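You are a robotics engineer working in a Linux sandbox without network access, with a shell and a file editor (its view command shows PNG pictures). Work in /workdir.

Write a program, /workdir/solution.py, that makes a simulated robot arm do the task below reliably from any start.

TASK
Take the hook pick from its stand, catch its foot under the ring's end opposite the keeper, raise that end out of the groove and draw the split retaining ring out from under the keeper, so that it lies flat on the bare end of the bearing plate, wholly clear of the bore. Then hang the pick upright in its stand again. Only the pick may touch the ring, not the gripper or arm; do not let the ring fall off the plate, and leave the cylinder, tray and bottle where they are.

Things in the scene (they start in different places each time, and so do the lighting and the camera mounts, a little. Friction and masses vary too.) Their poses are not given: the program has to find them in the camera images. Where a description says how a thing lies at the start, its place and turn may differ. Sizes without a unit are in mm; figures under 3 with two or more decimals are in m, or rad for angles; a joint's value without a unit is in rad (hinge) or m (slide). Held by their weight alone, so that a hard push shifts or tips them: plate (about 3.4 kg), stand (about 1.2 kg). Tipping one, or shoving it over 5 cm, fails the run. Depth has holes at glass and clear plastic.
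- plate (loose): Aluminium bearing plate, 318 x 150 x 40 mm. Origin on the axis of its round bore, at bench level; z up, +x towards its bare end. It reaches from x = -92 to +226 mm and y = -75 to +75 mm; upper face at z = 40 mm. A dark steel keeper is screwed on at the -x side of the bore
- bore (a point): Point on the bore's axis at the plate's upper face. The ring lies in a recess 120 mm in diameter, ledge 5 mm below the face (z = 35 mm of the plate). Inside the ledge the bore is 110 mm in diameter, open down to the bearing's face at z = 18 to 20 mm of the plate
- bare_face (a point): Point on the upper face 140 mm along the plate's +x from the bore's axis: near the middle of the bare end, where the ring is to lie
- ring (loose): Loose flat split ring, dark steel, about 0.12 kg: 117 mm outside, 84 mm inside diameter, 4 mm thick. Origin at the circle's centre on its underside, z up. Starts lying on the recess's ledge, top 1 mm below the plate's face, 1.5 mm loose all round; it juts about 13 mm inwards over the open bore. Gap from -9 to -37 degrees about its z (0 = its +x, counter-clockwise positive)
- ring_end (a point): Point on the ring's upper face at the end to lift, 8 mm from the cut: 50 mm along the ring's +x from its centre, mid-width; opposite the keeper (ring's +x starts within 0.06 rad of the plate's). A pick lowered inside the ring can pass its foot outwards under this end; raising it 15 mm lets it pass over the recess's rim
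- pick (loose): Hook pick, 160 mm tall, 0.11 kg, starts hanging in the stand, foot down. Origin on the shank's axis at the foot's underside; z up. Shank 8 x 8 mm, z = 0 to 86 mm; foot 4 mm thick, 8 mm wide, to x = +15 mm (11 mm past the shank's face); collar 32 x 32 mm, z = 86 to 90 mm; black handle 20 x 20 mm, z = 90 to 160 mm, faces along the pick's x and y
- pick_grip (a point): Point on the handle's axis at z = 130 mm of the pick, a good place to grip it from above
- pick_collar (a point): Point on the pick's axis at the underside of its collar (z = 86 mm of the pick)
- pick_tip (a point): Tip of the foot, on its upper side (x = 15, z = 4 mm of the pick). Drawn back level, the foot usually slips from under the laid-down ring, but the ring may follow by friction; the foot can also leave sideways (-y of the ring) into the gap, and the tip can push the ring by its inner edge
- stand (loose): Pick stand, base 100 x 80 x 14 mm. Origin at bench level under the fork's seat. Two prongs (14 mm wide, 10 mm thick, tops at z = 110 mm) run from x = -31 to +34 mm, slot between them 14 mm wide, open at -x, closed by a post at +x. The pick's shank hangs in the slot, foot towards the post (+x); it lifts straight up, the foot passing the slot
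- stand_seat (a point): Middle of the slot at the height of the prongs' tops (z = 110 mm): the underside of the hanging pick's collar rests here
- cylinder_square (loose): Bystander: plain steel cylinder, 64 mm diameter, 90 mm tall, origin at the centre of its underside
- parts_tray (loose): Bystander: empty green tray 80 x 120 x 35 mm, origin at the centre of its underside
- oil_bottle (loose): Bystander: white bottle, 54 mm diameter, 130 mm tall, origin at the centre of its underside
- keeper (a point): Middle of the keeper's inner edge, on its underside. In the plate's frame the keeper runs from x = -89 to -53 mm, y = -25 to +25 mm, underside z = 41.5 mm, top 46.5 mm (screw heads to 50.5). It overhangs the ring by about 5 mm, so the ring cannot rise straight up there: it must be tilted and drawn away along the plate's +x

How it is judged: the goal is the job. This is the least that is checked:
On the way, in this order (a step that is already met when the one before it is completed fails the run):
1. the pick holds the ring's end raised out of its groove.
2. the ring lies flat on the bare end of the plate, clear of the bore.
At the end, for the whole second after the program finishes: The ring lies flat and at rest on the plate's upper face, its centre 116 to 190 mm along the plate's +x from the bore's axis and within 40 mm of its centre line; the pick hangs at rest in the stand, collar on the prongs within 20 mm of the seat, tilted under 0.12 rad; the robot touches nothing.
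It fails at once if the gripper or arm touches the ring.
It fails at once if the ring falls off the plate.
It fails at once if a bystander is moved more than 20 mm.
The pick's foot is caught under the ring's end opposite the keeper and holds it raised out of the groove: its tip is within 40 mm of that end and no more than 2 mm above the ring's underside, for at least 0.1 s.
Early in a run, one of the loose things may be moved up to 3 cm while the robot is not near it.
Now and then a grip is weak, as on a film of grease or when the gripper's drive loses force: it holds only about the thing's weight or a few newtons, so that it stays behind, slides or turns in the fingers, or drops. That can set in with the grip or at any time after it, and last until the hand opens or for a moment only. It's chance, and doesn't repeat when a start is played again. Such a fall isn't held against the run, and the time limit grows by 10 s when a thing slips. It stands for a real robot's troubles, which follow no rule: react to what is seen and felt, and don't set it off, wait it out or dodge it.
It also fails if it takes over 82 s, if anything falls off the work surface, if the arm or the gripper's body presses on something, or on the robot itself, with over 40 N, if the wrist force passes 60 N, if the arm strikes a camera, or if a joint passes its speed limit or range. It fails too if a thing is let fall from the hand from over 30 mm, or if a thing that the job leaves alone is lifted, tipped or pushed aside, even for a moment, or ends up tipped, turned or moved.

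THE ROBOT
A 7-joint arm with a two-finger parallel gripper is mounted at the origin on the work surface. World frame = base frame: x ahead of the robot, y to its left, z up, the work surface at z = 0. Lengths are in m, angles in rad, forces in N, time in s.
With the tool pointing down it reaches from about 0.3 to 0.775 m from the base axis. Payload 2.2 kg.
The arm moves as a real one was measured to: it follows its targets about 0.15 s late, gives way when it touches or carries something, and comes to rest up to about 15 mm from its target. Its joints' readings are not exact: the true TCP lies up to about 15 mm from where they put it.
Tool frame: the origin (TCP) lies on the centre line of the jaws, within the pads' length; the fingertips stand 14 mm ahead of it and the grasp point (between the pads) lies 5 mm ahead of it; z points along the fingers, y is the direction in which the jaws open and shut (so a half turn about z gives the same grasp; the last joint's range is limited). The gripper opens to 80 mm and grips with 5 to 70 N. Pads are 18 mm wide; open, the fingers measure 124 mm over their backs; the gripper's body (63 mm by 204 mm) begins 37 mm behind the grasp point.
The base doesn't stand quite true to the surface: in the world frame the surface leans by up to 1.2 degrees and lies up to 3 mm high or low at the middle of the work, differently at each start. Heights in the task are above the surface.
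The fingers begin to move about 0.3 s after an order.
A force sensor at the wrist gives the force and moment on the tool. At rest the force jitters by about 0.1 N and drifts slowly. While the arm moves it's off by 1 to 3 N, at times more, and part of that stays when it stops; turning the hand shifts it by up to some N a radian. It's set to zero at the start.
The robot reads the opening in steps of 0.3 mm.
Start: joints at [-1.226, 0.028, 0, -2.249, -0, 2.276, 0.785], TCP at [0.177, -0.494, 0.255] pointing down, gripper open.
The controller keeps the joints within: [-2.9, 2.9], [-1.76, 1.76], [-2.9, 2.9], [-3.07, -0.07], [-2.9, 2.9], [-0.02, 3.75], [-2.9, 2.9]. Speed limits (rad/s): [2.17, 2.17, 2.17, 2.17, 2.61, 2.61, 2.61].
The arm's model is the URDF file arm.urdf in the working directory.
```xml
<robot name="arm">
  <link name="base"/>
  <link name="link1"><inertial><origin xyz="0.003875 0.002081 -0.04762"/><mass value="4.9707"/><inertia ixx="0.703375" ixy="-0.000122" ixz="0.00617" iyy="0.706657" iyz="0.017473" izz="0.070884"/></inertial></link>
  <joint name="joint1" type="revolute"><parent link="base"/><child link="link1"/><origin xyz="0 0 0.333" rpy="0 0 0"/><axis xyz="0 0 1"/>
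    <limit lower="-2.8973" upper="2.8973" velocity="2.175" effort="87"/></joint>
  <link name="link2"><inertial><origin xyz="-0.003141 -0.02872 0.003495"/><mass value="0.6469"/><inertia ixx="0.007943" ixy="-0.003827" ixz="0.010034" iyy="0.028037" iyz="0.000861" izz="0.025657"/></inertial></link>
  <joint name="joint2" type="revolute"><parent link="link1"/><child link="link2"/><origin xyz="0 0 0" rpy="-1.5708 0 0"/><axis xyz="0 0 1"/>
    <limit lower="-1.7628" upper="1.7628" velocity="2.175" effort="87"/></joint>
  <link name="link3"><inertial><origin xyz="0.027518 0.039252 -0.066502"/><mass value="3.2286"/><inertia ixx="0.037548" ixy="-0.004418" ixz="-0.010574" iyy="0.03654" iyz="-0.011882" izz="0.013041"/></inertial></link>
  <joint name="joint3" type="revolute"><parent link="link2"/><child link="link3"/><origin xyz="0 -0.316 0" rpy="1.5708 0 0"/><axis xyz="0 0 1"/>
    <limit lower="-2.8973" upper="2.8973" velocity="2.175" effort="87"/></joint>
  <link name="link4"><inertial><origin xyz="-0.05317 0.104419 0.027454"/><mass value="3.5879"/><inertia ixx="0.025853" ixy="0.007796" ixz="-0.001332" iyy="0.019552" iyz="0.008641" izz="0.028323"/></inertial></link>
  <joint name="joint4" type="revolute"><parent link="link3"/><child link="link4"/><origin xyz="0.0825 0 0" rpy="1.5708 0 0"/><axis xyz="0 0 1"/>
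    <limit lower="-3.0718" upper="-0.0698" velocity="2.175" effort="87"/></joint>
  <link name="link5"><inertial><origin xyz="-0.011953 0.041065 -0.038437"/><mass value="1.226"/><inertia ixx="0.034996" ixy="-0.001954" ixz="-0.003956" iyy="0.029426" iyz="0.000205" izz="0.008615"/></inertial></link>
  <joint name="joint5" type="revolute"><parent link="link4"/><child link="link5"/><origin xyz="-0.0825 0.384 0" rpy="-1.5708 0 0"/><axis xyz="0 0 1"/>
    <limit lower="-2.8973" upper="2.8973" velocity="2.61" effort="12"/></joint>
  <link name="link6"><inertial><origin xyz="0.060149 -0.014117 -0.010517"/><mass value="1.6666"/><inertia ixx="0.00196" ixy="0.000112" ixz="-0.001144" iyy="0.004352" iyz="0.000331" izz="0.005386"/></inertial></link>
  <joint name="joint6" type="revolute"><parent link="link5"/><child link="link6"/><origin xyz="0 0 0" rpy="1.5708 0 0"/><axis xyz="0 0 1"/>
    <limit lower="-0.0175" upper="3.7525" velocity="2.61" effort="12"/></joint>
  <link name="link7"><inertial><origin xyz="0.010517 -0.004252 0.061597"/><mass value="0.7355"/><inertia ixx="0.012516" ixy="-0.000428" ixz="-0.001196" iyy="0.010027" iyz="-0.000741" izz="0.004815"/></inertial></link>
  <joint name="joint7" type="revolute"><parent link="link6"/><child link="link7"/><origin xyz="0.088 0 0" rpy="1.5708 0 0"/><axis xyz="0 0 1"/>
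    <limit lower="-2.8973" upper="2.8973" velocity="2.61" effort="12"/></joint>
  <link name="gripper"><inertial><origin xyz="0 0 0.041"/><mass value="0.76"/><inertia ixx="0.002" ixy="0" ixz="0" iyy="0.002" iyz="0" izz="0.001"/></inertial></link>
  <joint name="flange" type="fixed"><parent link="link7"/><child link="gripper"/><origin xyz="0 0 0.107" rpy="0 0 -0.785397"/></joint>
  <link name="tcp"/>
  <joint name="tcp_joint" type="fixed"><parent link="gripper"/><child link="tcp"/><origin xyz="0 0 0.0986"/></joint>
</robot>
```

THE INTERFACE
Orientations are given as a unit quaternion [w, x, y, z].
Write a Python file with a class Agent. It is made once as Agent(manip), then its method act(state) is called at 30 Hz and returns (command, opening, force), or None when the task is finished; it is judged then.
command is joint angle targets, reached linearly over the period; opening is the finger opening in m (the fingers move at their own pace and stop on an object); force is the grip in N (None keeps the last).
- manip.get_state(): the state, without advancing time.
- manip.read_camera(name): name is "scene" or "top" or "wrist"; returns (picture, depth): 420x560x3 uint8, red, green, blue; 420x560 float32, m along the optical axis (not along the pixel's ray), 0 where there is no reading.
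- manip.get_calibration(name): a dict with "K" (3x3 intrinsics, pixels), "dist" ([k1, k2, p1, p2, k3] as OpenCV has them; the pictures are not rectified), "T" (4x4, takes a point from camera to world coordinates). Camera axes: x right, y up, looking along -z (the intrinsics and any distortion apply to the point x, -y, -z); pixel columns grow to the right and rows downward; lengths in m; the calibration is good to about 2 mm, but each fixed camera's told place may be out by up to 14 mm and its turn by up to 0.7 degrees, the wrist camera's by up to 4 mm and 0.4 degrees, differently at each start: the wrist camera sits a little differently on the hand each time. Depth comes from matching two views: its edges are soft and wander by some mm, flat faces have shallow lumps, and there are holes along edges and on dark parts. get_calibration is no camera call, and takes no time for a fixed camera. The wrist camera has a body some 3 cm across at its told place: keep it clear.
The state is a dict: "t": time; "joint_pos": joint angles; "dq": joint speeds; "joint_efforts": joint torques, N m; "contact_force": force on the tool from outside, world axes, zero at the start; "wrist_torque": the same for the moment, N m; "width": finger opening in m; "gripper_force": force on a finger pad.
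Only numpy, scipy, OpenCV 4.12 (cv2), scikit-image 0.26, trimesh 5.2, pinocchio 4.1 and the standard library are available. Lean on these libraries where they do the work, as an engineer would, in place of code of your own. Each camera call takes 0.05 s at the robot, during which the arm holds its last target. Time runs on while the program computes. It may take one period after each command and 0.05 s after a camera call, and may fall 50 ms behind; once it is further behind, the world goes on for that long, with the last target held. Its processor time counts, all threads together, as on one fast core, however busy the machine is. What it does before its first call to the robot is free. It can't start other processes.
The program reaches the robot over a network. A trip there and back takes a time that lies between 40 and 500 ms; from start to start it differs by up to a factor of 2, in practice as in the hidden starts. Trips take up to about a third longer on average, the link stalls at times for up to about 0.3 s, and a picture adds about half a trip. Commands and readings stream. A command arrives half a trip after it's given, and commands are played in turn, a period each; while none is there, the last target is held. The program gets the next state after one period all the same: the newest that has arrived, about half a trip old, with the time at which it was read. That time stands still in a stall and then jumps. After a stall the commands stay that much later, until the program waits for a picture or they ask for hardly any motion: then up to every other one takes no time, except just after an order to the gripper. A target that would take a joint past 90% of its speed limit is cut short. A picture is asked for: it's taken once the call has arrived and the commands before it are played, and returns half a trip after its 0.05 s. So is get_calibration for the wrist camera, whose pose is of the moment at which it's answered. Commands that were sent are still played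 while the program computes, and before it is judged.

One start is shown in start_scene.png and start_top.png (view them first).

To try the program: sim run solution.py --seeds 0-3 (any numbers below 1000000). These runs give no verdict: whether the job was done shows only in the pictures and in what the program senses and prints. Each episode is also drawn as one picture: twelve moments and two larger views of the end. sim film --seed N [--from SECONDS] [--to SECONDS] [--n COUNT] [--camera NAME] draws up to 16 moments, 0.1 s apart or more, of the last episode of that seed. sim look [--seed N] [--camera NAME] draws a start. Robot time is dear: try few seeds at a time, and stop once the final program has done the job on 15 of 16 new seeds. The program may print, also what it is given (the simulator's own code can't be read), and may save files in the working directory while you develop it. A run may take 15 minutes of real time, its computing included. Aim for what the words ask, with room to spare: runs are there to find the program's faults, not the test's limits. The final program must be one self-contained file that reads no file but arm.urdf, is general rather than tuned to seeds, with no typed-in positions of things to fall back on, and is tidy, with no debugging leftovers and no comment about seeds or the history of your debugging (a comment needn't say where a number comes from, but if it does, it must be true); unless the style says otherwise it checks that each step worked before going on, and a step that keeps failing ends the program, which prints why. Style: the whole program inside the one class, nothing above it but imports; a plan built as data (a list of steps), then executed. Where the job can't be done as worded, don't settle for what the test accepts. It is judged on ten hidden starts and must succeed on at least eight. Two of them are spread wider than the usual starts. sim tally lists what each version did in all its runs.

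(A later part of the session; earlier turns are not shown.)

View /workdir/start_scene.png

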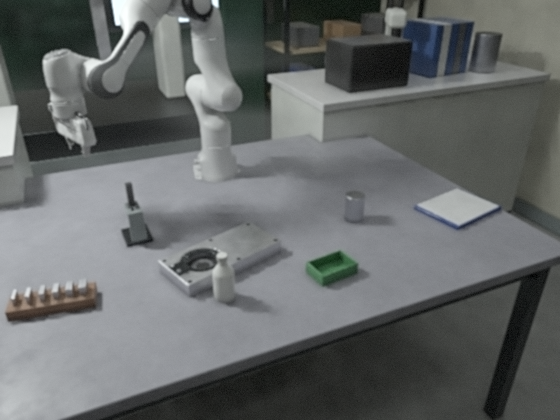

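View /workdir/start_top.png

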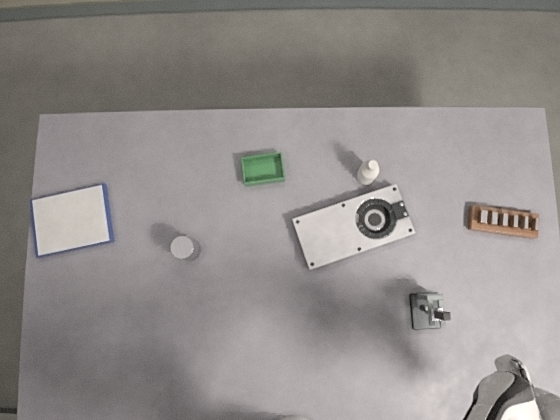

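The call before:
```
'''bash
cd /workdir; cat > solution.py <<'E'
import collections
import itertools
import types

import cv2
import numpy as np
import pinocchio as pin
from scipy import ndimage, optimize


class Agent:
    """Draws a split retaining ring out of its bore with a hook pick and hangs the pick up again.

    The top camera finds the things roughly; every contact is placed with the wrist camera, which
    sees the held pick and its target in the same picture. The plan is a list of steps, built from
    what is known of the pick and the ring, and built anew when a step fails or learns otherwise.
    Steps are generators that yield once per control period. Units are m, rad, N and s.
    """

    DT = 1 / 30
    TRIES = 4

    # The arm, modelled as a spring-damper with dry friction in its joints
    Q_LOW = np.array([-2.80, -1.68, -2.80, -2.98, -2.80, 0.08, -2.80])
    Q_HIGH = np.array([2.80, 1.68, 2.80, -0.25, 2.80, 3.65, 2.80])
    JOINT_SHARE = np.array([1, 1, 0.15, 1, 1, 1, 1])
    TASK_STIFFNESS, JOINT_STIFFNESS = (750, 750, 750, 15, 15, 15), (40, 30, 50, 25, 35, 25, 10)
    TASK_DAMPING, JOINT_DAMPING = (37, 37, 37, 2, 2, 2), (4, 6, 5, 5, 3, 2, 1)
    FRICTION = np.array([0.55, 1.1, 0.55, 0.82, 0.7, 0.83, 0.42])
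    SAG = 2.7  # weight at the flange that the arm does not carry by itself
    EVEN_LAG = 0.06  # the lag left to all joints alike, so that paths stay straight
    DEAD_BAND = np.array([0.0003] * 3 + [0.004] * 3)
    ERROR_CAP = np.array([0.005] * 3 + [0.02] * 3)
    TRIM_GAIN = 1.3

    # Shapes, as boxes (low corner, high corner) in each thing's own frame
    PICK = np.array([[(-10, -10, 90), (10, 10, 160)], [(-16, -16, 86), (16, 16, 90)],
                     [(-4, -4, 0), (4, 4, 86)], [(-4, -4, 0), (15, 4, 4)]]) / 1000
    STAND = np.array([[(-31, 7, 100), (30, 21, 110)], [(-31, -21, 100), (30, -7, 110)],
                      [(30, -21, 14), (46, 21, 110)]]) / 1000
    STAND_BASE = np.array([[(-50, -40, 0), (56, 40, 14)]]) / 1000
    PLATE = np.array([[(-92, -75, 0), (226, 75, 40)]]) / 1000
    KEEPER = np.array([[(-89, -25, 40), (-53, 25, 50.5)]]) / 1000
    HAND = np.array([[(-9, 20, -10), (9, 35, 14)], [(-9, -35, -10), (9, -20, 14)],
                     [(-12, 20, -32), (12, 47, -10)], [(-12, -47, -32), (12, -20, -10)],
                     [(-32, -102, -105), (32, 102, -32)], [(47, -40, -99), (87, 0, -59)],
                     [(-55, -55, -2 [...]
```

                                                             (0.128, 0.14, 0.118), range(4)):
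            grasp = (self.pose(z=height, yaw=quarter * np.pi / 2) @ self.down
                     @ self.pose(pitch=-tilt) @ self.pose(z=-back))
            tool = pick @ grasp
            if tool[2, 2] > -0.6 or abs(tool[2, 1]) > 0.6 or (tilt == 0 and (quarter or height < 0.125)):
                continue
            way = [tool @ self.pose(z=-z) for z in (0, 0.03, 0.06)]
            if (min(self.distance(self.HAND, self.local(T, points))[0].min() for T in way) > 0.003
                    and all(self.posture(T) is not None for T in way[::2])):
                return grasp
        raise self.Failed("there is no room to grip the fallen pick")

    def turn_upright(self):
        """Bring a pick that is held at a slant upright before the slot's open end; gives that pose."""
        options = []
        tall = self.clutter[np.linalg.norm(self.clutter[:, :2] - self.stand[:2, 3], axis=1) > 0.09]
        tall = self.thin(tall[tall[:, 2] > 0.06], 500)
        for turn in (0, np.pi / 2, -np.pi / 2, np.pi):
            entry = self.pose(-0.055, 0, 0.03, yaw=turn)
            seat = self.stand @ self.pose(z=self.HANGING, yaw=turn)
            tools = [T @ np.linalg.inv(self.work) for T in (self.stand @ entry, seat)]
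            tools.append(seat @ self.pose(z=0.2) @ self.down)
            postures = [self.posture(T) for T in tools]
            crowded = len(tall) and min(self.distance(self.HAND, self.local(T, tall))[0].min() for T in tools) < 0.025
            if not crowded and all(q is not None for q in postures):
                options.append((self.strain(postures[0]) + abs(np.sin(turn)), turn, entry))
        if not options:
            raise self.Failed("the stand cannot be reached with this grip")
        _, self.foot_turn, entry = min(options, key=lambda option: option[0])
        if np.linalg.norm(self.offset(self.here(), self.stand @ entry)) > 0.1:
            yield from self.swing(self.stand @ self.pose(-0.02) @ entry)
            yield from self.settle(0.004)
        return entry

    # ------------------------------------------------------------------ motions

    def wait(self, seconds):
        for _ in range(round(seconds / self.DT)):
            yield

    def ease(self, seconds):
        u = np.linspace(0, 1, int(np.ceil(seconds / self.DT)) + 1)[1:]
        return u * u * (3 - 2 * u)

    def glide(self, end):
        """Move in joint space."""
        start = self.q
        span = np.abs((end - start) * (1, 1, 1, 1, 0.9, 0.9, 0.75)).max()
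        for u in self.ease(max(span / 0.8, 1.6 * np.sqrt(span), 0.2)):
            self.q = start + u * (end - start)
            yield

    def travel(self, goal):
        """Move far through free space, the hand pointing down."""
        end = self.posture(goal @ np.linalg.inv(self.work))
        if end is None:
            raise self.Failed("a pose is out of reach")
        yield from self.glide(end)

    def carry(self, goal):
        """Take the pick up, across and down to a pose."""
        start = self.goal()
        yield from self.move(self.pose(z=max(0.0, self.CARRY - start[2, 3])) @ start, 0.15)
        yield from self.travel(self.pose(z=max(0.0, self.CARRY - goal[2, 3])) @ goal)
        yield from self.move(goal, 0.1)
        yield from self.settle(0.005)

    def swing(self, goal):
        """Reach a pose with the hand turned quite differently, turning it well above everything."""
        start = self.goal()
        extremes = np.array([(0, 0, 0.014), (0, 0.102, -0.032), (0, -0.102, -0.032), (0.087, -0.02, -0.06),
                             self.work[:3, 3]])
        lowest = lambda T: (extremes @ T[2, :3] + T[2, 3]).min()
        tools = [T @ np.linalg.inv(self.work) for T in (start, goal)]
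        floor = self.CARRY + (0.0 if self.holding else 0.055)
        final = self.posture(tools[1])
        for extra in (0.0, 0.04, 0.08, 0.14):
            lifts = [self.pose(z=max(0.0, floor + extra - lowest(T))) for T in tools]
            first = self.solve(lifts[0] @ tools[0], self.q)
            last = None if final is None else self.solve(lifts[1] @ tools[1], final)
            if first is None or last is None:
                break
            if all(lowest(self.forward(q)) > floor - 0.01 for q in np.linspace(first, last, 15)):
                yield from self.move(lifts[0] @ start, 0.15)
                yield from self.glide(last)
                yield from self.move(goal, 0.12)
                return
        raise self.Failed("no way is clear to turn the hand")

    def move(self, goal, speed, limit=None):
        """Move in a straight line; fails if the force on the tool changes by more than the limit."""
        start, calm, felt = self.goal(), np.mean(self.forces, axis=0), 0
        way = self.offset(start, goal)
        span = max(np.linalg.norm(way[:3]), 0.12 * np.linalg.norm(way[3:]))
        for u in self.ease(max(span / speed, 2.5 * np.sqrt(span), self.DT)):
            q = self.solve(self.shifted(start, u * way) @ np.linalg.inv(self.work), self.q, 8)
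            if q is None:
                raise self.Failed("a pose is out of reach")
            self.q = q
            yield
            felt = felt + 1 if limit and np.linalg.norm(self.forces[-1] - calm) > limit else 0
            if felt >= 3:
                self.halt()
                raise self.Failed("the tool has met something")

    def halt(self):
        """Give up any push that the targets hold beyond where the arm is."""
        if np.abs(self.state["dq"]).max() < 0.25:
            self.q = self.q + np.clip(self.state["joint_pos"] - self.q, -0.03, 0.03)

    def settle(self, tolerance=0.0015, patience=1.2):
        for _ in range(round(patience / self.DT)):
            yield
            error = self.offset(self.here(), self.goal())
            if np.linalg.norm(error[:3]) < tolerance and np.abs(self.state["dq"]).max() < 0.03:
                return

    def await_fingers(self):
        widths = []
        for _ in range(round(2.0 / self.DT)):
            yield
            widths.append(self.state["width"])
            there = widths[-1] > self.opening - 0.002 if self.opening else widths[-1] < 0.023
            if there and len(widths) > 20 and np.ptp(widths[-4:]) < 0.0004:
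                return

    # ------------------------------------------------------------------ servo

    def here(self):
        """Measured pose of the frame that is steered."""
        return self.forward(self.state["joint_pos"]) @ self.work

    def goal(self):
        return self.forward(self.q) @ self.work

    def command(self):
        """Joint targets that make the compliant, sticky arm follow the wanted angles self.q."""
        self.trail.append(self.q)
        past, q = np.array(self.trail)[::-1], self.state["joint_pos"]
        if len(past) > 24 and np.abs(self.state["dq"]).max() > 0.25:
            self.lag += 0.1 * (np.linalg.norm(past[:24] - q, axis=1).argmin() - self.lag)
        if self.trimming and len(past) > 28:
            # Integrate the steered frame's error, the less the faster the arm goes.
            late = round(self.lag)
            wanted = self.forward(past[late])
            error = self.offset(self.here(), wanted @ self.work)
            error = np.sign(error) * np.clip(np.abs(error) - self.DEAD_BAND, 0, self.ERROR_CAP)
            error[:3] -= np.cross(error[3:], wanted[:3, :3] @ self.work[:3, 3])
            pace = np.abs(past[late] - past[late + 3]).max() / (3 * self.DT)
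            gain = self.TRIM_GAIN / (1 + (pace / 0.12) ** 2)
            self.trim = np.clip(self.trim + gain * self.DT * self.joint_step(q, error), -0.04, 0.04)
            self.trim *= np.exp(-3 * np.abs(past[0] - past[1]).max())
        aim = self.q + self.trim
        change, self.aim = aim - self.aim, aim
        self.heading = np.clip(self.heading + change / 0.0006, -1, 1)
        J = self.jacobian(aim, self.flange)
        stiffness = J.T @ np.diag(self.TASK_STIFFNESS) @ J + np.diag(self.JOINT_STIFFNESS)
        damping = J.T @ np.diag(self.TASK_DAMPING) @ J + np.diag(self.JOINT_DAMPING)
        speed = change / self.DT
        speed /= max(1.0, np.abs(speed).max() / 0.5)
        torque = (self.FRICTION * self.heading + J[2] * (self.SAG + self.PICK_WEIGHT * self.holding)
                  + (damping - self.EVEN_LAG * stiffness) @ speed)
        return np.clip(aim + np.linalg.solve(stiffness, torque), self.Q_LOW - 0.05, self.Q_HIGH + 0.05)

    # ------------------------------------------------------------------ geometry

    @staticmethod
    def pose(x=0.0, y=0.0, z=0.0, roll=0.0, pitch=0.0, yaw=0.0):
        T = np.eye(4)
        T[:3, :3] = pin.rpy.rpyToMatrix(float(roll), float(pitch), float(yaw))
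        T[:3, 3] = x, y, z
        return T

    @staticmethod
    def yaw(T):
        return np.arctan2(T[1, 0], T[0, 0])

    @staticmethod
    def local(frame, points):
        return (points - frame[:3, 3]) @ frame[:3, :3]

    @staticmethod
    def world(frame, points):
        return points @ frame[:3, :3].T + frame[:3, 3]

    @staticmethod
    def offset(a, b):
        """Shift and turn that take pose a to pose b, in the axes they are given in."""
        return np.r_[b[:3, 3] - a[:3, 3], pin.log3(b[:3, :3] @ a[:3, :3].T)]

    @staticmethod
    def shifted(T, twist):
        out = T.copy()
        out[:3, 3] += twist[:3]
        out[:3, :3] = pin.exp3(np.asarray(twist[3:], float)) @ T[:3, :3]
        return out

    @staticmethod
    def thin(points, count):
        return points[np.linspace(0, len(points) - 1, min(count, len(points))).astype(int)]

    @staticmethod
    def outside(boxes, points):
        """How far points lie outside the box around a body, along the worst axis."""
        return np.maximum(boxes[:, 0].min(0) - points, points - boxes[:, 1].max(0)).max(-1)

    @staticmethod
    def distance(boxes, points):
        """Signed distance of points from a body made of boxes, and its gradient."""
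        arm = points[:, None] - boxes.mean(1)
        beyond = np.abs(arm) - (boxes[:, 1] - boxes[:, 0]) / 2
        outside = np.maximum(beyond, 0)
        each = np.sqrt((outside ** 2).sum(2)) + np.minimum(beyond.max(2), 0)
        nearest = np.arange(len(points)), each.argmin(1)
        d, beyond = each[nearest], beyond[nearest]
        slope = np.where(d[:, None] > 0, outside[nearest] / np.maximum(d, 1e-9)[:, None],
                         np.eye(3)[beyond.argmax(1)])
        return d, slope * np.sign(arm[nearest])

    def forward(self, q):
        pin.framesForwardKinematics(self.model, self.data, np.asarray(q))
        return self.data.oMf[self.tcp].homogeneous

    def jacobian(self, q, frame):
        return pin.computeFrameJacobian(self.model, self.data, np.asarray(q), frame, pin.LOCAL_WORLD_ALIGNED)

    def joint_step(self, q, twist):
        """Joint change for a small motion of the TCP, sparing the elbow's swing."""
        J = self.jacobian(q, self.tcp) * self.JOINT_SHARE
        return self.JOINT_SHARE * (J.T @ np.linalg.solve(J @ J.T + 1e-5 * np.eye(6), twist))

    def solve(self, tool, q, rounds=40):
        """Joint angles near q that put the TCP at a pose; None if there are none."""
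        for _ in range(rounds):
            error = self.offset(self.forward(q), tool)
            if np.linalg.norm(error) < 2e-5:
                return q
            step = self.joint_step(q, error)
            q = np.clip(q + step / max(1.0, np.abs(step).max() / 0.4), self.Q_LOW, self.Q_HIGH)
        return q if np.linalg.norm(self.offset(self.forward(q), tool)) < 2e-3 else None

    def strain(self, q):
        """Cost of a posture: twisted, far from the present one, near a limit or near a straight wrist."""
        room = np.minimum(q - self.Q_LOW, self.Q_HIGH - q).min()
        return (abs(q[2]) + 0.5 * abs(q[4]) + 0.2 * np.abs(q - self.q).max() + 10 * max(0, 0.2 - room)
                + 3 * max(0, 0.3 - abs(np.sin(q[5]))))

    def posture(self, tool):
        """The least strained joint angles for a TCP pose; None if it is out of reach."""
        bearing = np.arctan2(tool[1, 3], tool[0, 3])
        twist = (np.pi / 4 + bearing - self.yaw(tool) + np.pi) % (2 * np.pi) - np.pi
        seeds = [(bearing, 0.3, 0, -2.1, 0, 2.4, np.clip(twist, -2.6, 2.6))]
        if tool[2, 2] > -0.95:
            seeds += [(bearing - swing, 0.5, swing, -2.0, roll, 2.2, last)
                      for swing, roll in ((0.4, -1), (-0.4, 1), (0, 0)) for last in (-2, 0, 2)]
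        found = [q for q in (self.solve(tool, np.array(seed, float), 25) for seed in seeds) if q is not None]
        return min(found, key=self.strain, default=None)

    # ------------------------------------------------------------------ pictures

    def look(self, name="wrist"):
        picture, depth = self.manip.read_camera(name)
        self.state = self.manip.get_state()
        tool = self.forward(self.state["joint_pos"])
        if name not in self.calibration:
            self.calibration[name] = self.manip.get_calibration(name)
        if name != "wrist":
            return self.view(name, picture, depth, self.calibration[name]["T"], tool)
        if self.mount is None:
            self.mount = np.linalg.inv(tool) @ self.calibration[name]["T"]
            self.mount[1, 3] -= self.finger_middle(self.view(name, picture, depth, self.mount, np.eye(4)))
        return self.view(name, picture, depth, tool @ self.mount, tool)

    def view(self, name, picture, depth, camera, tool):
        """A picture with a world point for each pixel."""
        K, dist = self.calibration[name]["K"], self.calibration[name]["dist"]
        if name not in self.rays:
            pixels = np.mgrid[:depth.shape[1], :depth.shape[0]].T.astype(float)
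            x, y = cv2.undistortPoints(pixels.reshape(-1, 1, 2), K, dist)[:, 0].T
            self.rays[name] = np.c_[x, -y, -np.ones(len(x))].reshape(*depth.shape, 3).astype(np.float32)
        return types.SimpleNamespace(
            points=cv2.transform(self.rays[name] * depth[..., None], camera[:3]), valid=depth > 0,
            grey=cv2.cvtColor(picture, cv2.COLOR_RGB2GRAY).astype(np.float32), depth=cv2.medianBlur(depth, 5),
            camera=camera, tool=tool, K=K, dist=dist)

    def finger_middle(self, view):
        """Where the camera sees the middle between the open fingertips along the tool's y: its error."""
        x, y, z = view.points[view.valid].T
        tips = (x > 0) & (x < 0.016) & (z > -0.002) & (z < 0.006)
        left, right = y[tips & (y < -0.012) & (y > -0.05)], y[tips & (y > 0.012) & (y < 0.05)]
        if min(len(left), len(right)) < 50:
            return 0.0
        return np.clip((np.median(left) + np.median(right)) / 2, -0.005, 0.005)

    def sample(self, view, points):
        """Brightness at the pixels of world points, and how far behind the points the surface seen there lies.

        The latter is NaN where there is no depth and far below zero outside the picture.
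        """
        p = self.local(view.camera, points.reshape(-1, 3))
        x, y = p[:, 0] / -p[:, 2], p[:, 1] / p[:, 2]
        stretch = 1 + view.dist[0] * (x * x + y * y) + view.dist[1] * (x * x + y * y) ** 2
        at = [view.K[1, 1] * y * stretch + view.K[1, 2], view.K[0, 0] * x * stretch + view.K[0, 2]]
        grey = ndimage.map_coordinates(view.grey, at, order=1, mode="nearest")
        depth = ndimage.map_coordinates(view.depth, at, order=0, cval=-1)
        behind = np.where(depth == 0, np.nan, depth + p[:, 2])
        return grey.reshape(points.shape[:-1]), behind.reshape(points.shape[:-1])

    def in_sight(self, view, frame):
        around = frame[:3, 3] + 0.04 * np.vstack([np.eye(3), -np.eye(3)])
        return not np.any(self.sample(view, around)[1] < -0.1)

    def scenery_mask(self, view):
        """Which of every second pixel have a depth and are on neither the hand nor the pick it holds."""
        points = view.points[::2, ::2]
        p = self.local(view.tool, points)
        keep = view.valid[::2, ::2] & ((p[..., 2] > 0.02) | (np.abs(p[..., 0]) > 0.02))
        if self.holding:
            p = self.local(view.tool @ self.work, points)
            near = self.outside(self.PICK, p) < 0.004
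            keep[near] &= self.distance(self.PICK, p[near])[0] > 0.004
        return keep

    def scenery(self, view):
        return view.points[::2, ::2][self.scenery_mask(view)]

    def level(self, points, bands):
        """Frame of the nearly level plane that most of the points lie on."""
        if len(points) < 150:
            raise self.Failed("too little of a flat face is in sight")
        points = self.thin(points, 4000)
        A = np.c_[points[:, :2], np.ones(len(points))]
        plane = np.array([0, 0, np.median(points[:, 2])])
        for band in bands:
            near = np.abs(points[:, 2] - A @ plane) < band
            plane = np.linalg.lstsq(A[near], points[near, 2], rcond=None)[0]
        return self.pose(z=plane[2], roll=np.arctan(plane[1]), pitch=-np.arctan(plane[0]))

    def bench(self, view):
        points = view.points[::4, ::4][view.valid[::4, ::4]]
        return self.level(points[np.abs(points[:, 2]) < 0.03], (0.015, 0.008, 0.005, 0.003))

    def set_on(self, plane, frame):
        """A frame moved onto a plane, keeping its place and turn."""
        on = np.linalg.inv(plane) @ frame
        return plane @ self.pose(*on[:2, 3], yaw=self.yaw(on))

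    def fit(self, boxes, frame, points, free, scales=(0.006, 0.003, 0.0015, 0.001)):
        """Move a body along the free axes of its frame onto the points; also gives the share that lie on it."""
        free = list(free)
        damping = np.diag(np.array([0.5] * 3 + [2e-4] * 3)[free])
        for scale in np.repeat(scales, 4):
            p = self.local(frame, points)
            d, slope = self.distance(boxes, p)
            J = np.c_[slope, np.cross(p, slope)][:, free]
            weight = (np.abs(d) < 5 * scale) / (1 + (d / scale) ** 2)
            step = np.zeros(6)
            step[free] = np.linalg.solve((J.T * weight) @ J + damping, J.T @ (weight * d))
            frame = frame @ self.shifted(np.eye(4), step)
        on = np.abs(self.distance(boxes, self.local(frame, points))[0]) < 0.002
        return frame, on.sum() / max(len(on), 1)

    def exposed(self, view, boxes, frame, points):
        """Which of a body's own points it does not hide itself, and the directions from them to the camera."""
        ray = self.local(frame, view.camera[:3, 3]) - points
        ray /= np.linalg.norm(ray, axis=1)[:, None]
        hits = (boxes - points[:, None, None]) / (ray[:, None, None] + 1e-12)
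        enter, leave = hits.min(2).max(2), hits.max(2).min(2)
        return ~(leave > np.maximum(enter, 0) + 0.0005).any(1), ray

    def sharpen(self, view, boxes, frame, points, free):
        """Refine a body's pose on the picture's edges, which are truer than the depth's."""
        edge, along = [], []
        for (k, box), (axis, a, b) in itertools.product(enumerate(boxes), np.ndindex(3, 2, 2)):
            span = np.arange(box[0, axis] + 0.001, box[1, axis] - 0.0005, 0.002)
            line = np.empty((len(span), 3))
            line[:, axis], line[:, axis - 1], line[:, axis - 2] = span, box[a, axis - 1], box[b, axis - 2]
            line = line[self.distance(np.delete(boxes, k, 0), line)[0] > 0.0003]
            edge.append(line)
            along.append(np.tile(np.eye(3)[axis], (len(line), 1)))
        edge = np.vstack(edge)
        keep, ray = self.exposed(view, boxes, frame, edge)
        across = np.cross(ray, np.vstack(along))
        length = np.linalg.norm(across, axis=1)
        keep &= (length > 0.1) & ~(self.sample(view, self.world(frame, edge))[1] < -0.009)
        edge, across, trust = edge[keep], across[keep] / length[keep, None], np.minimum(2 * length[keep] ** 2, 1)

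        free = list(free)
        damping = np.diag(np.array([0.1] * 3 + [1e-4] * 3)[free])
        for spread in (0.003, 0.002, 0.0015, 0.001):
            steps = np.linspace(-spread, spread, 25)
            grey = self.sample(view, self.world(frame, edge[:, None] + across[:, None] * steps[:, None]))[0]
            rise = np.abs(np.gradient(np.log(grey + 20), steps, axis=1)) * (1 - 0.6 * (steps / spread) ** 2)
            p = self.local(frame, points)
            d, slope = self.distance(boxes, p)
            J = np.vstack([np.c_[across, np.cross(edge, across)], np.c_[slope, np.cross(p, slope)]])[:, free]
            misfit = np.r_[steps[rise.argmax(1)], d]
            prior = np.r_[trust * np.clip(rise.max(1) / 150, 0, 1) ** 2, np.full(len(d), 60 / max(len(d), 60))]
            step = np.zeros(6)
            for _ in range(3):
                weight = prior / (1 + ((misfit - J @ step[free]) / (spread / 2.5)) ** 2)
                step[free] = np.linalg.solve((J.T * weight) @ J + damping, J.T @ (weight * misfit))
            frame = frame @ self.shifted(np.eye(4), step)
        return frame

    def evidence(self, view, boxes, frame):
        """Of the body's faces that the camera should see: how much the depth confirms, refutes, and all."""
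        points, normals = [], []
        for box, (axis, side) in itertools.product(boxes, np.ndindex(3, 2)):
            spans = [np.arange(low + 0.0015, high - 0.001, 0.0025) for low, high in box.T]
            spans[axis] = [box[side, axis]]
            points.append(np.stack(np.meshgrid(*spans), -1).reshape(-1, 3))
            normals.append(np.tile(np.eye(3)[axis] * (2 * side - 1), (len(points[-1]), 1)))
        points = np.vstack(points)
        keep, ray = self.exposed(view, boxes, frame, points)
        area = np.maximum((ray * np.vstack(normals)).sum(1), 0) * keep
        behind = self.sample(view, self.world(frame, points))[1]
        return area @ (np.abs(behind) < 0.003), area @ (behind > 0.003), area @ (behind > -0.5)

    @staticmethod
    def blobs(mask, least):
        """The connected parts of a mask that have enough pixels, largest first."""
        labels, _ = ndimage.label(mask)
        sizes = np.bincount(labels.ravel())[1:]
        return [labels == k + 1 for k in np.argsort(-sizes) if sizes[k] >= least]

    # ------------------------------------------------------------------ finding the plate and the ring

    def find_from_above(self, view):
        """Rough poses of the plate and the stand, and the points of all that stands on the bench."""
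        bench = self.bench(view)
        p = self.local(bench, view.points)
        height, reach = p[..., 2], np.hypot(p[..., 0], p[..., 1])
        arm = ndimage.binary_dilation(view.valid & (height > 0.21), iterations=4)
        area = view.valid & (p[..., 0] > 0.1) & (reach > 0.25) & (reach < 0.92) & ~arm

        plates = []
        slab = ndimage.binary_closing(area & (np.abs(height - self.FACE) < 0.011))
        for blob in self.blobs(ndimage.binary_opening(slab, iterations=2), 1500):
            blob &= area & (np.abs(height - self.FACE) < 0.011)
            (x, y), size, angle = cv2.minAreaRect(p[blob][:, :2].astype(np.float32))
            frame = self.pose(x, y, yaw=np.radians(angle) + np.pi / 2 * (size[0] < size[1]))
            q = self.local(frame, p)
            ends = [view.grey[area & (np.hypot(q[..., 0] - x, q[..., 1]) < 0.055)].mean() for x in (-0.067, 0.067)]
            frame = frame @ self.pose(yaw=np.pi * (ends[1] < ends[0])) @ self.pose(-self.PLATE[0, :, 0].mean())
            plates.append((np.abs(np.sort(size) - (0.150, 0.318)).sum(), frame))
        misfit, plate = min(plates, key=lambda c: c[0], default=(1, None))
        if misfit > 0.1:
            raise self.Failed("the plate is not in sight")

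        # The stand is the tall thing with a dark base and a handle on top.
        dark = view.grey < 0.7 * np.median(view.grey[area])
        tall, stands = area & (height > 0.097), []
        for blob in self.blobs(ndimage.binary_closing(tall, iterations=2), 20):
            middle = np.median(p[blob & tall][:, :2], axis=0)
            around = area & (np.hypot(p[..., 0] - middle[0], p[..., 1] - middle[1]) < 0.06)
            base = np.sum(around & dark & (height > 0.008) & (height < 0.022))
            stands.append((base + 5 * np.sum(blob & tall & (height > 0.145)) + 2 * np.sum(blob & dark), middle))
        if not stands:
            raise self.Failed("the stand is not in sight")
        stand = self.pose(*max(stands, key=lambda c: c[0])[1])

        # The base frame's own z = 0 is nearer the truth than the height this camera gives the bench.
        clutter = view.points[area & (height > 0.02)]
        clutter[:, 2] = height[area & (height > 0.02)]
        return self.set_on(np.eye(4), bench @ plate), bench @ stand, clutter

    def level_plate(self, view):
        """The plate's pose with its height and lean taken from the face as it is seen now."""
        points = self.scenery(view)
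        p = self.local(self.plate, points)
        on = (self.outside(self.PLATE[..., :2], p[:, :2]) < -0.004) & (np.hypot(p[:, 0], p[:, 1]) > 0.066)
        on &= np.abs(p[:, 2] - self.FACE) < (0.008 if self.plate_seen else 0.025)
        grey = view.grey[::2, ::2][self.scenery_mask(view)]
        if on.any():
            on &= grey > 0.75 * np.percentile(grey[on], 70)
        face = self.level(points[on], (0.008, 0.003, 0.002, 0.0015))
        return self.set_on(face, self.plate @ self.pose(z=self.FACE)) @ self.pose(z=-self.FACE)

    def trace_circle(self, view, frame, radius, spread):
        """Centre, in the frame's xy plane, of a dark disc on a bright face; and the share of its edge found."""
        angles = np.linspace(0, 2 * np.pi, 120, endpoint=False)
        rays = np.c_[np.cos(angles), np.sin(angles), 0 * angles]
        radii = radius + np.arange(-spread, spread, 0.00025)
        grey, behind = self.sample(view, self.world(frame, rays[:, None] * radii[:, None]))
        rise = ndimage.gaussian_filter1d(grey, 2, axis=1, order=1)
        good = ~(behind < -0.009).any(1) & (rise.max(1) > 0.4 * np.percentile(rise.max(1), 75))
        if good.sum() < 20:
            return np.zeros(2), 0.0
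        edge = rays[good, :2] * radii[rise.argmax(1)[good], None]
        circle = optimize.least_squares(lambda c: np.linalg.norm(edge - c, axis=1) - radius, (0, 0),
                                        loss="cauchy", f_scale=0.0006)
        return circle.x, np.sum(np.abs(circle.fun) < 0.0015) / len(angles)

    def find_plate(self, view):
        """The plate's pose from a wrist picture that shows its bore with the ring in it."""
        plate, top = self.level_plate(view), self.pose(z=self.FACE)

        # Look for the dark disc of the recess.
        cell, half, reach = 0.002, 68, 32
        grid = np.mgrid[-half:half + 1, -half:half + 1, 0:1].transpose(1, 2, 3, 0)[:, :, 0] * cell
        grey, behind = self.sample(view, self.world(plate @ top, grid))
        seen = (behind > -0.009).astype(np.float32)
        radius = np.hypot(*np.mgrid[-34:35, -34:35]) * cell
        means = []
        for low, high in ((0.061, 0.067), (0.048, 0.058)):
            band = ((radius > low) & (radius < high)).astype(np.float32)
            means.append(cv2.filter2D(grey * seen, -1, band) / (cv2.filter2D(seen, -1, band) + 0.05 * band.sum()))
        contrast = (means[0] - means[1])[half - reach:half + reach + 1, half - reach:half + reach + 1]
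        plate = plate @ self.pose(*((np.array(np.unravel_index(contrast.argmax(), contrast.shape)) - reach) * cell))
        for spread in (0.006, 0.003):
            centre, share = self.trace_circle(view, plate @ top, self.RECESS, spread)
            plate = plate @ self.pose(*centre)
        if share < 0.25:
            raise self.Failed("the bore is not recognised")

        # Turn the outline about the bore until it covers the face.
        p = self.local(plate, self.scenery(view))
        p = self.thin(p[(np.abs(p[:, 2] - self.FACE) < 0.002) & (np.hypot(p[:, 0], p[:, 1]) > 0.08)], 4000)
        turns = np.arange(-0.3, 0.3, 0.004)
        across = np.abs(np.outer(np.cos(turns), p[:, 1]) - np.outer(np.sin(turns), p[:, 0]))
        spill = (np.clip(across - 0.072, 0, 0.008) ** 2).sum(1)
        return plate @ self.pose(yaw=turns[spill.argmin()])

    def find_ring(self, view):
        """The ring's pose in the plate's frame, wherever on the plate it is."""
        mask = self.scenery_mask(view)
        p, grey = self.local(self.plate, view.points[::2, ::2][mask]), view.grey[::2, ::2][mask]
        radius = np.hypot(p[:, 0], p[:, 1])
        over = (self.outside(self.PLATE[..., :2], p[:, :2]) < 0.02) & (self.outside(self.KEEPER, p) > 0.003)
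        face = over & (radius > 0.066) & (np.abs(p[:, 2] - self.FACE) < 0.0015)
        dark = grey < 0.75 * np.percentile(grey[face], 60)
        floor = np.where(radius < self.RECESS, 0.031, self.FACE + 0.002)
        steel = over & dark & (p[:, 2] > floor) & (p[:, 2] < 0.068)

        # Try every place for the annulus: dark raised points count for it, all others against it.
        cell, corner = 0.002, np.array([-0.12, -0.14])
        at = np.round((p[:, :2] - corner) / cell).astype(int)
        votes = np.zeros((200, 141), np.float32)
        for which, vote in ((over & ~steel & (p[:, 2] < 0.068), -0.5), (steel, 1)):
            votes[at[which, 0], at[which, 1]] = vote
        around = np.hypot(*np.mgrid[-30:31, -30:31]) * cell
        band = ((around > self.RING_INNER) & (around < self.RING_OUTER)).astype(np.float32)
        score = cv2.filter2D(votes, -1, band, borderType=cv2.BORDER_CONSTANT)
        if score.max() < 0.2 * band.sum():
            raise self.Failed("the ring is not in sight")
        centre = corner + cell * np.array(np.unravel_index(score.argmax(), score.shape))
        spread = np.linalg.norm(p[:, :2] - centre, axis=1)
        plane = self.level(p[steel & (spread > 0.045) & (spread < 0.056)], (0.02, 0.004, 0.002, 0.0015))
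        top = self.set_on(plane, self.pose(*centre, self.FACE + self.RING_THICK))
        if np.hypot(*centre) < 0.005 and top[2, 3] < self.FACE + 0.001:
            top = self.set_on(plane, self.pose(z=self.FACE))
        else:
            top = top @ self.pose(*self.trace_circle(view, self.plate @ top, self.RING_OUTER, 0.003)[0])

        # The gap is where the middle of the band is bright or lies deep.
        angles = np.radians(np.arange(-180, 180))
        middle = np.c_[np.cos(angles), np.sin(angles), 0 * angles] * np.array([0.047, 0.050, 0.053])[:, None, None]
        behind = self.sample(view, self.world(self.plate @ top, middle))[1]
        missing = ndimage.uniform_filter1d((behind > 0.002).mean(0), 27, mode="wrap")
        turn = angles[missing.argmax()] - self.GAP_MIDDLE if missing.max() > 0.45 else self.yaw(self.ring)
        return top @ self.pose(z=-self.RING_THICK, yaw=turn)

    # ------------------------------------------------------------------ finding the stand and the pick

    def find_stand(self, view):
        """The stand's pose from a wrist picture taken from above; it may have moved and turned."""
        near = self.set_on(self.bench(view), self.stand)
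        p = self.local(near, self.scenery(view))
        fork = p[(np.hypot(p[:, 0], p[:, 1]) < 0.11) & (np.abs(p[:, 2] - 0.110) < 0.002)]
        if len(fork) < 60:
            raise self.Failed("the stand's fork is not in sight")

        # Try every turn and place: fork points count for it, the bench seen through the fork against it.
        eye, low = self.local(near, view.camera[:3, 3]), p[p[:, 2] < 0.03]
        through = eye + (low - eye) * ((eye[2] - 0.110) / (eye[2] - low[:, 2]))[:, None]
        cell, half = 0.002, 60
        votes = np.zeros((2 * half + 1, 2 * half + 1), np.float32)
        for cloud, vote in ((through, -1), (fork, 1)):
            at = np.round(cloud[:, :2] / cell).astype(int) + half
            at = at[((at >= 0) & (at <= 2 * half)).all(1)]
            votes[at[:, 0], at[:, 1]] = vote
        grid = np.mgrid[-29:30, -29:30].reshape(2, -1).T * cell
        shape = (self.distance(self.STAND[..., :2].repeat((1, 2), 2) * (1, 1, 0) + ((0, 0, -1), (0, 0, 1)),
                               np.c_[grid, np.zeros(len(grid))])[0] < 0).reshape(59, 59).astype(np.float32)
        best = []
        for degrees in range(0, 360, 8):
            kernel = cv2.warpAffine(shape, cv2.getRotationMatrix2D((29, 29), degrees, 1), (59, 59))
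            score = cv2.filter2D(votes, -1, kernel, borderType=cv2.BORDER_CONSTANT)
            best.append((score.max(), degrees, np.unravel_index(score.argmax(), score.shape)))
        _, degrees, at = max(best)
        return self.track_stand(view, near @ self.pose(*((np.array(at) - half) * cell), yaw=np.radians(degrees)), 0.006)

    def track_stand(self, view, stand=None, slack=0.015):
        """The stand's pose, given one that is out by no more than the slack."""
        stand = self.stand if stand is None else stand
        points = self.scenery(view)
        p = self.local(stand, points)
        mine = (p[:, 2] > 0.03) & (p[:, 2] < 0.106 + slack) & (self.outside(self.STAND, p) < slack)
        points = self.thin(points[mine], 1000)
        stand, support = self.fit(self.STAND, stand, points, (0, 1, 2, 5), (slack / 2, slack / 4, 0.0015))
        if support < 0.6 or len(points) < 100:
            raise self.Failed("the stand's shape is not recognised")
        return self.sharpen(view, self.STAND, stand, points, (0, 1, 2, 5))

    def find_hanging_pick(self, view):
        """The pose of the pick if it hangs in the stand, else None."""
        points = self.scenery(view)
        p = self.local(self.stand, points)
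        handle = (np.abs(p[:, 0]) < 0.045) & (np.abs(p[:, 1]) < 0.03) & (p[:, 2] > 0.118) & (p[:, 2] < 0.195)
        if handle.sum() < 60:
            return None
        middle = np.percentile(p[handle, :2], (10, 90), axis=0).mean(0)
        points = self.thin(points[handle], 600)
        pick, support = self.fit(self.PICK, self.stand @ self.pose(*middle, self.HANGING, yaw=self.foot_turn),
                                 points, (0, 1, 2, 5))
        if support < 0.7 or abs(self.local(self.stand, pick[:3, 3])[2] - self.HANGING) > 0.004:
            return None
        return self.sharpen(view, self.PICK[:2], pick, points, (0, 1, 2, 5))

    def find_held_pick(self, view):
        """The pose of the pick in the tool frame. Between the pads it can only slide and turn about their axis."""
        points = view.points[::2, ::2][view.valid[::2, ::2]]
        p = self.local(view.tool, points)
        points = points[(np.abs(p[:, 1]) < np.where(p[:, 2] < 0.018, 0.007, 0.018)) & (np.linalg.norm(p, axis=1) < 0.115)]
        free = (0, 1, 2, 3 + np.abs(self.work[1, :2]).argmax())
        body = self.PICK[:3].copy()
        body[2, 0, 2] = 0.012  # the foot and what lies on it are left out

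        def refine(work):
            pick = view.tool @ work
            mine = self.thin(points[self.distance(body, self.local(pick, points))[0] < 0.007], 800)
            pick = self.sharpen(view, body, self.fit(body, pick, mine, free, (0.003, 0.0015))[0], mine, free)
            confirmed, refuted, whole = self.evidence(view, self.PICK[:2], pick)
            return (confirmed - refuted) / max(whole, 1), np.linalg.inv(view.tool) @ pick

        score, work = refine(self.work)
        if score < 0.75:
            cloud = self.local(view.tool, self.thin(points, 150))
            trials = [self.pose(x, pitch=turn) @ self.work @ self.pose(z=-slide) for turn, slide, x in
                      itertools.product(np.arange(-1.2, 1.21, 0.1), np.arange(-0.03, 0.045, 0.005), (-0.006, 0, 0.006))]
            d = self.distance(body, np.vstack([self.local(T, cloud) for T in trials]))[0].reshape(len(trials), -1)
            ranks = np.argsort(np.minimum(np.abs(d), 0.005).sum(1))
            score, work = max([(score, work)] + [refine(trials[k]) for k in ranks[:3]], key=lambda c: c[0])
        if score < 0.35:
            raise self.Failed("the pick is not recognised in the fingers")
        return work

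    def strays(self, view):
        """Which of every second pixel lie on something other than the hand, the bench, the plate and the stand."""
        points = view.points[::2, ::2]
        bench = self.bench(view)
        plate = self.local(self.set_on(bench, self.plate), points)
        stand = self.local(self.set_on(bench, self.stand), points)
        keep = self.scenery_mask(view) & (plate[..., 2] > 0.005) & (self.outside(self.STAND_BASE, stand) > 0.004)
        keep &= (self.outside(self.PLATE, plate) > 0.006) & (self.outside(self.KEEPER, plate) > 0.004)
        keep[keep] = self.distance(self.STAND, stand[keep])[0] > 0.005
        return keep

    def refit_pick(self, view, pick):
        """The pose of a pick that lies about, given one that is out by no more than a centimetre."""
        points = view.points[::2, ::2][self.strays(view)]
        points = self.thin(points[self.distance(self.PICK, self.local(pick, points))[0] < 0.014], 600)
        pick = self.fit(self.PICK[:3], pick, points, range(6))[0]
        return self.sharpen(view, self.PICK[:3], pick, points, range(6))

    def find_fallen_pick(self, view):
        """The pose of the pick wherever it lies, found by its dark handle; None if it is not in sight."""
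        points, grey, stray = view.points[::2, ::2], view.grey[::2, ::2], self.strays(view)
        dark = stray & (grey < 0.75 * np.median(grey))
        found = []
        for blob in self.blobs(ndimage.binary_opening(dark), 60)[:4] + self.blobs(ndimage.binary_opening(stray, iterations=3), 60)[:4]:
            middle = points[blob].mean(0)
            axes = np.linalg.svd(points[blob] - middle, full_matrices=False)[2]
            if not 0.02 < np.ptp(points[blob] @ axes[0]) < 0.18:
                continue
            for z in (axes[0], -axes[0]):
                x = view.camera[:3, 3] - middle if abs(z[2]) > 0.8 else np.array([0, 0, 1.0])
                x = x - z * (x @ z)
                x /= np.linalg.norm(x)
                pick = np.eye(4)
                pick[:3] = np.c_[x, np.cross(z, x), z, middle - 0.009 * x - 0.122 * z]
                near = self.distance(self.PICK, self.local(pick, points[stray]))[0] < 0.025
                pick = self.fit(self.PICK[:3], pick, self.thin(points[stray][near], 300), range(6))[0]
                confirmed, refuted, whole = self.evidence(view, self.PICK[:3], pick)
                found.append(((confirmed - refuted) / max(whole, 250), pick))
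            if max(score for score, _ in found) > 0.7:
                break
        score, pick = max(found, key=lambda c: c[0], default=(0, None))
        if score < 0.5:
            return None
        pick = self.refit_pick(view, pick)
        toe = np.array([[(0.005, -0.004, 0), (self.TIP, 0.004, 0.004)]])
        turns = [pick @ self.pose(yaw=quarter * np.pi / 2) for quarter in range(4)]
        cloud = points[self.scenery_mask(view)]

        def toe_score(T):
            confirmed, refuted, _ = self.evidence(view, toe, T)
            return confirmed - refuted

        return max(turns, key=toe_score)
E
cat > devtail.txt <<'E'


import pickle as _pk, os as _os, traceback as _tb, time as _time
_Base = Agent
def _s(T): return ' '.join(f'{v:.1f}' for v in np.r_[T[:3,3]*1000,np.degrees(pin.rpy.matrixToRpy(T[:3,:3]))])
class Agent(_Base):
    def __init__(s, m):
        s.n=0; s.k=0; s.tag=f"{int(_time.time())%100000}_{_os.getpid()}"; s.step=None; s.t0=0; s.fired=None; s.weak=False
        super().__init__(m)
    def say(s,text):
        if ' ' not in text: s.step=text; s.t0=s.state['t']
        super().say(text)
    def view(s, name, picture, depth, camera, tool):
        if name=='top' or not np.allclose(tool,np.eye(4)):
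            d=dict(name=name,im=picture,dep=depth,cal=s.calibration[name],cam=camera,tool=tool,st=s.state,step=s.step,
              **{k:getattr(s,k) for k in 'work holding plate stand ring ring_is pick_is plate_seen foot_turn q clutter'.split()})
            _pk.dump(d,open(f'data/r_{s.tag}_s{s.k:02d}.pkl','wb')); s.k+=1
        return super().view(name,picture,depth,camera,tool)
    def inspect(s):
        super().inspect()
        if VERBOSE: print(f'        [{s.k-1}] {s.ring_is} ring',_s(s.ring),'| foot',_s(np.linalg.inv(s.plate)@s.here()),'| work',_s(s.work))
    def find_hanging_pick(s,v):
        p=super().find_hanging_pick(v)
        if VERBOSE or s.step=='hang_pick': print(f'        [{s.k-1}] stand',_s(s.stand),'| pick',None if p is None else _s(np.linalg.inv(s.stand)@p),'| ring',_s(s.ring))
        return p
    def act(s, st):
        if not s.n: print('tag',s.tag); s.fh=open(f'data/r_{s.tag}.log','wb')
        s.n+=1
        try: r=super().act(st)
        except Exception: _tb.print_exc(file=__import__('sys').stdout); r=None
        if r is not None and FAULT:
            step,delay,kind,dur=FAULT
            if s.fired is None and s.step==step and st['t']-s.t0>delay: s.fired=st['t']; s.weak=True; print('   FAULT',FAULT,st['t'])
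            if s.weak and (st['t']>s.fired+dur or r[1]>0.025): s.weak=False
            if s.weak: r=(r[0],r[1],5) if kind=='soft' else (r[0],kind,5)
        _pk.dump((st,s.q,None if r is None else r[0],s.work,s.lag,s.opening),s.fh); s.fh.flush()
        return r
E
cat > mk.sh <<'E'
#!/bin/bash
cat solution.py devtail.txt > ${3:-dev.py}; echo "VERBOSE=$1; FAULT=${2:-None}" >> ${3:-dev.py}
E
chmod +x mk.sh
cat > t3.py <<'E'
from show import *
import time
from solution import Agent
def S(T): return None if T is None else ' '.join(f'{v:.1f}' for v in np.r_[T[:3,3]*1000,np.degrees(pin.rpy.matrixToRpy(T[:3,:3]))])
a=Agent(None)
def load(s):
    a.calibration[s['name']]=s['cal'];a.state=s['st']
    for k in 'work holding plate stand ring ring_is pick_is plate_seen foot_turn q clutter'.split():
        if k in s:setattr(a,k,s[k])
    return a.view(s['name'],s['im'],s['dep'],s['cam'],s.get('tool',fk(s['st']['joint_pos'])))
def proj(v,P):
    p=a.local(v.camera,P)*[1,-1,-1];return cv2.projectPoints(p,np.zeros(3),np.zeros(3),v.K,v.dist)[0][:,0].clip(-2000,2000)
def draw(im,v,boxes,T,col):
    for lo,hi in boxes:
        C=np.array([[x,y,z] for x in(lo[0],hi[0]) for y in(lo[1],hi[1]) for z in(lo[2],hi[2])]);u=proj(v,C@T[:3,:3].T+T[:3,3])
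        for i in range(8):
            for b in(1,2,4):
                if not i&b: cv2.line(im,tuple((u[i]*16).astype(int)),tuple((u[i|b]*16).astype(int)),col,1,cv2.LINE_AA,4)
if __name__=='__main__':
  for tag in('16024_3930','16023_3931'):
    for i,s in enumerate(shots(tag)):
        v=load(s);t=time.time();o=[]
        if i==0: o=[S(x) for x in a.find_from_above(v)[:2]]
        elif s['holding']:
            w=a.find_held_pick(v);o.append(S(w));o.append(np.round(a.evidence(v,a.PICK[:2],v.tool@w)))
            a.work=a.pose(pitch=.5)@w@a.pose(z=.01);o.append(S(a.find_held_pick(v)));a.work=w
            if 4<=i<=13:
                a.plate_seen=i>4
                a.plate=a.find_plate(v) if i<6 else a.level_plate(v);o.append(S(a.plate));o.append('ring '+S(a.find_ring(v)))
        else: a.stand=a.find_stand(v);o=[S(a.stand),S(a.find_hanging_pick(v))]
        print(i,*o,round(time.time()-t,2),sep=' | ')
E
OMP_NUM_THREADS=1 python3 t3.py
```

```text
0 | 525.5 -197.4 0.0 0.0 -0.0 70.7 | 462.6 -428.3 1.0 0.8 0.2 0.0 | 0.19
1 | 453.7 -445.5 6.5 -0.5 -0.3 -24.8 | 453.3 -445.6 30.5 -0.5 -0.3 -26.2 | 0.28
2 | 454.1 -443.3 6.4 -0.4 -0.4 -23.9 | 454.4 -442.9 30.2 -0.4 -0.4 -25.8 | 0.25
3 | -0.6 0.6 132.2 -179.9 -0.4 0.0 | [144.   3. 153.] | -0.6 0.5 132.1 -179.9 -0.4 0.0 | 0.61
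4 | 0.7 0.4 132.3 -179.9 0.1 0.0 | [144.   5. 154.] | 0.7 0.4 132.2 -179.9 0.2 0.0 | 524.2 -214.1 8.8 -0.6 0.4 72.8 | ring 0.0 -0.0 35.0 -0.1 -0.0 2.0 | 0.63
5 | 1.1 0.2 132.3 -179.9 0.3 0.0 | [146.   4. 155.] | 1.2 0.2 132.5 -179.9 0.4 0.0 | 524.4 -212.8 8.7 -0.6 0.3 72.8 | ring -0.0 -0.0 35.0 -0.0 0.0 2.0 | 0.71
6 | 1.0 0.2 132.3 -179.9 0.3 0.0 | [144.   5. 155.] | 1.1 0.2 132.1 -179.9 0.3 0.0 | 524.4 -212.8 8.6 -0.6 0.3 72.8 | ring -0.0 0.0 35.0 0.1 0.0 3.0 | 0.61
7 | 1.0 0.3 132.2 -179.9 0.3 0.0 | [144.   6. 156.] | 1.1 0.3 132.2 -179.9 0.4 0.0 | 524.5 -212.8 8.9 -0.7 0.3 72.8 | ring -0.0 -0.0 35.0 -0.0 0.0 2.0 | 0.61
8 | 0.3 0.3 132.3 -179.9 -0.0 0.0 | [146.   3. 155.] | 0.3 0.3 132.3 -179.9 -0.0 0.0 | 524.4 -212.8 9.1 -0.6 0.3 72.8 | ring 1.4 0.7 45.2 0.2 -10.1 2.9 | 0.62
9 | 0.2 0.4 132.1 -179.9 -0.1 0.0 | [146.   6. 156.] | 1.5 0.3 129.6 -179.9 0.4 -0.0 | 524.5 -212.8 9.6 -0.7 0.2 72.8 | ring 40.0 2.1 42.9 0.6 -12.4 0.8 | 0.25
10 | 0.1 0.5 132.0 -179.9 -0.1 0.0 | [146.   4. 157.] | 0.1 0.5 132.1 -179.9 -0.1 0.0 | 524.6 -212.7 10.2 -0.8 0.1 72.8 | ring 99.6 2.6 44.5 0.5 -5.5 -1.0 | 0.64
11 | 0.2 0.4 132.1 -179.9 -0.1 0.0 | [144.   5. 156.] | 0.2 0.4 132.1 -179.9 -0.1 0.0 | 524.6 -212.5 10.7 -0.8 -0.2 72.8 | ring 153.6 2.8 43.1 0.3 -3.2 -2.0 | 0.65
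12 | 0.0 0.5 131.9 -179.9 -0.1 0.0 | [146.   5. 157.] | 0.1 0.5 131.9 -179.9 -0.1 0.0 | 524.6 -212.5 10.6 -0.8 -0.1 72.8 | ring 152.7 2.1 40.0 -0.0 -0.0 -4.0 | 0.62
13 | -0.1 0.5 132.0 -179.9 -0.2 0.0 | [145.   3. 154.] | -0.2 0.5 131.9 -179.9 -0.3 0.0 | 524.6 -212.7 10.7 -0.8 0.2 72.8 | ring 148.3 1.7 40.0 0.0 -0.0 -3.0 | 0.63
14 | -0.5 0.6 132.0 -179.9 -0.4 0.0 | [141.   6. 152.] | -0.5 0.5 132.0 -179.9 -0.4 0.0 | 0.49
15 | -0.8 0.5 132.0 -179.9 -0.5 0.0 | [143.   4. 152.] | -0.8 0.6 132.0 -179.9 -0.5 0.0 | 0.48
16 | 454.5 -444.2 6.8 -0.4 -0.4 -23.6 | 453.4 -445.2 30.8 -0.4 -0.4 -24.7 | 0.25
0 | 554.7 74.1 0.0 0.0 -0.0 106.2 | 478.7 -291.3 -15.2 0.5 1.2 0.0 | 0.13
1 | 488.1 -323.1 11.2 -1.3 0.6 2.7 | 482.5 -323.6 34.8 -1.3 0.6 0.6 | 0.25
2 | 486.4 -322.3 10.7 -1.3 0.6 2.9 | 482.7 -322.7 34.3 -1.3 0.6 0.9 | 0.28
3 | -0.1 -3.1 131.5 179.9 -0.4 0.3 | [142.   3. 149.] | -0.1 -3.1 131.5 179.9 -0.4 0.3 | 0.52
4 | 1.2 -3.5 131.9 179.9 0.1 0.3 | [145.   6. 155.] | 1.2 -3.5 131.9 179.9 0.1 0.3 | 572.9 46.2 11.2 -0.2 0.7 107.0 | ring -0.0 -0.0 35.6 -0.0 0.4 -0.0 | 0.72
```

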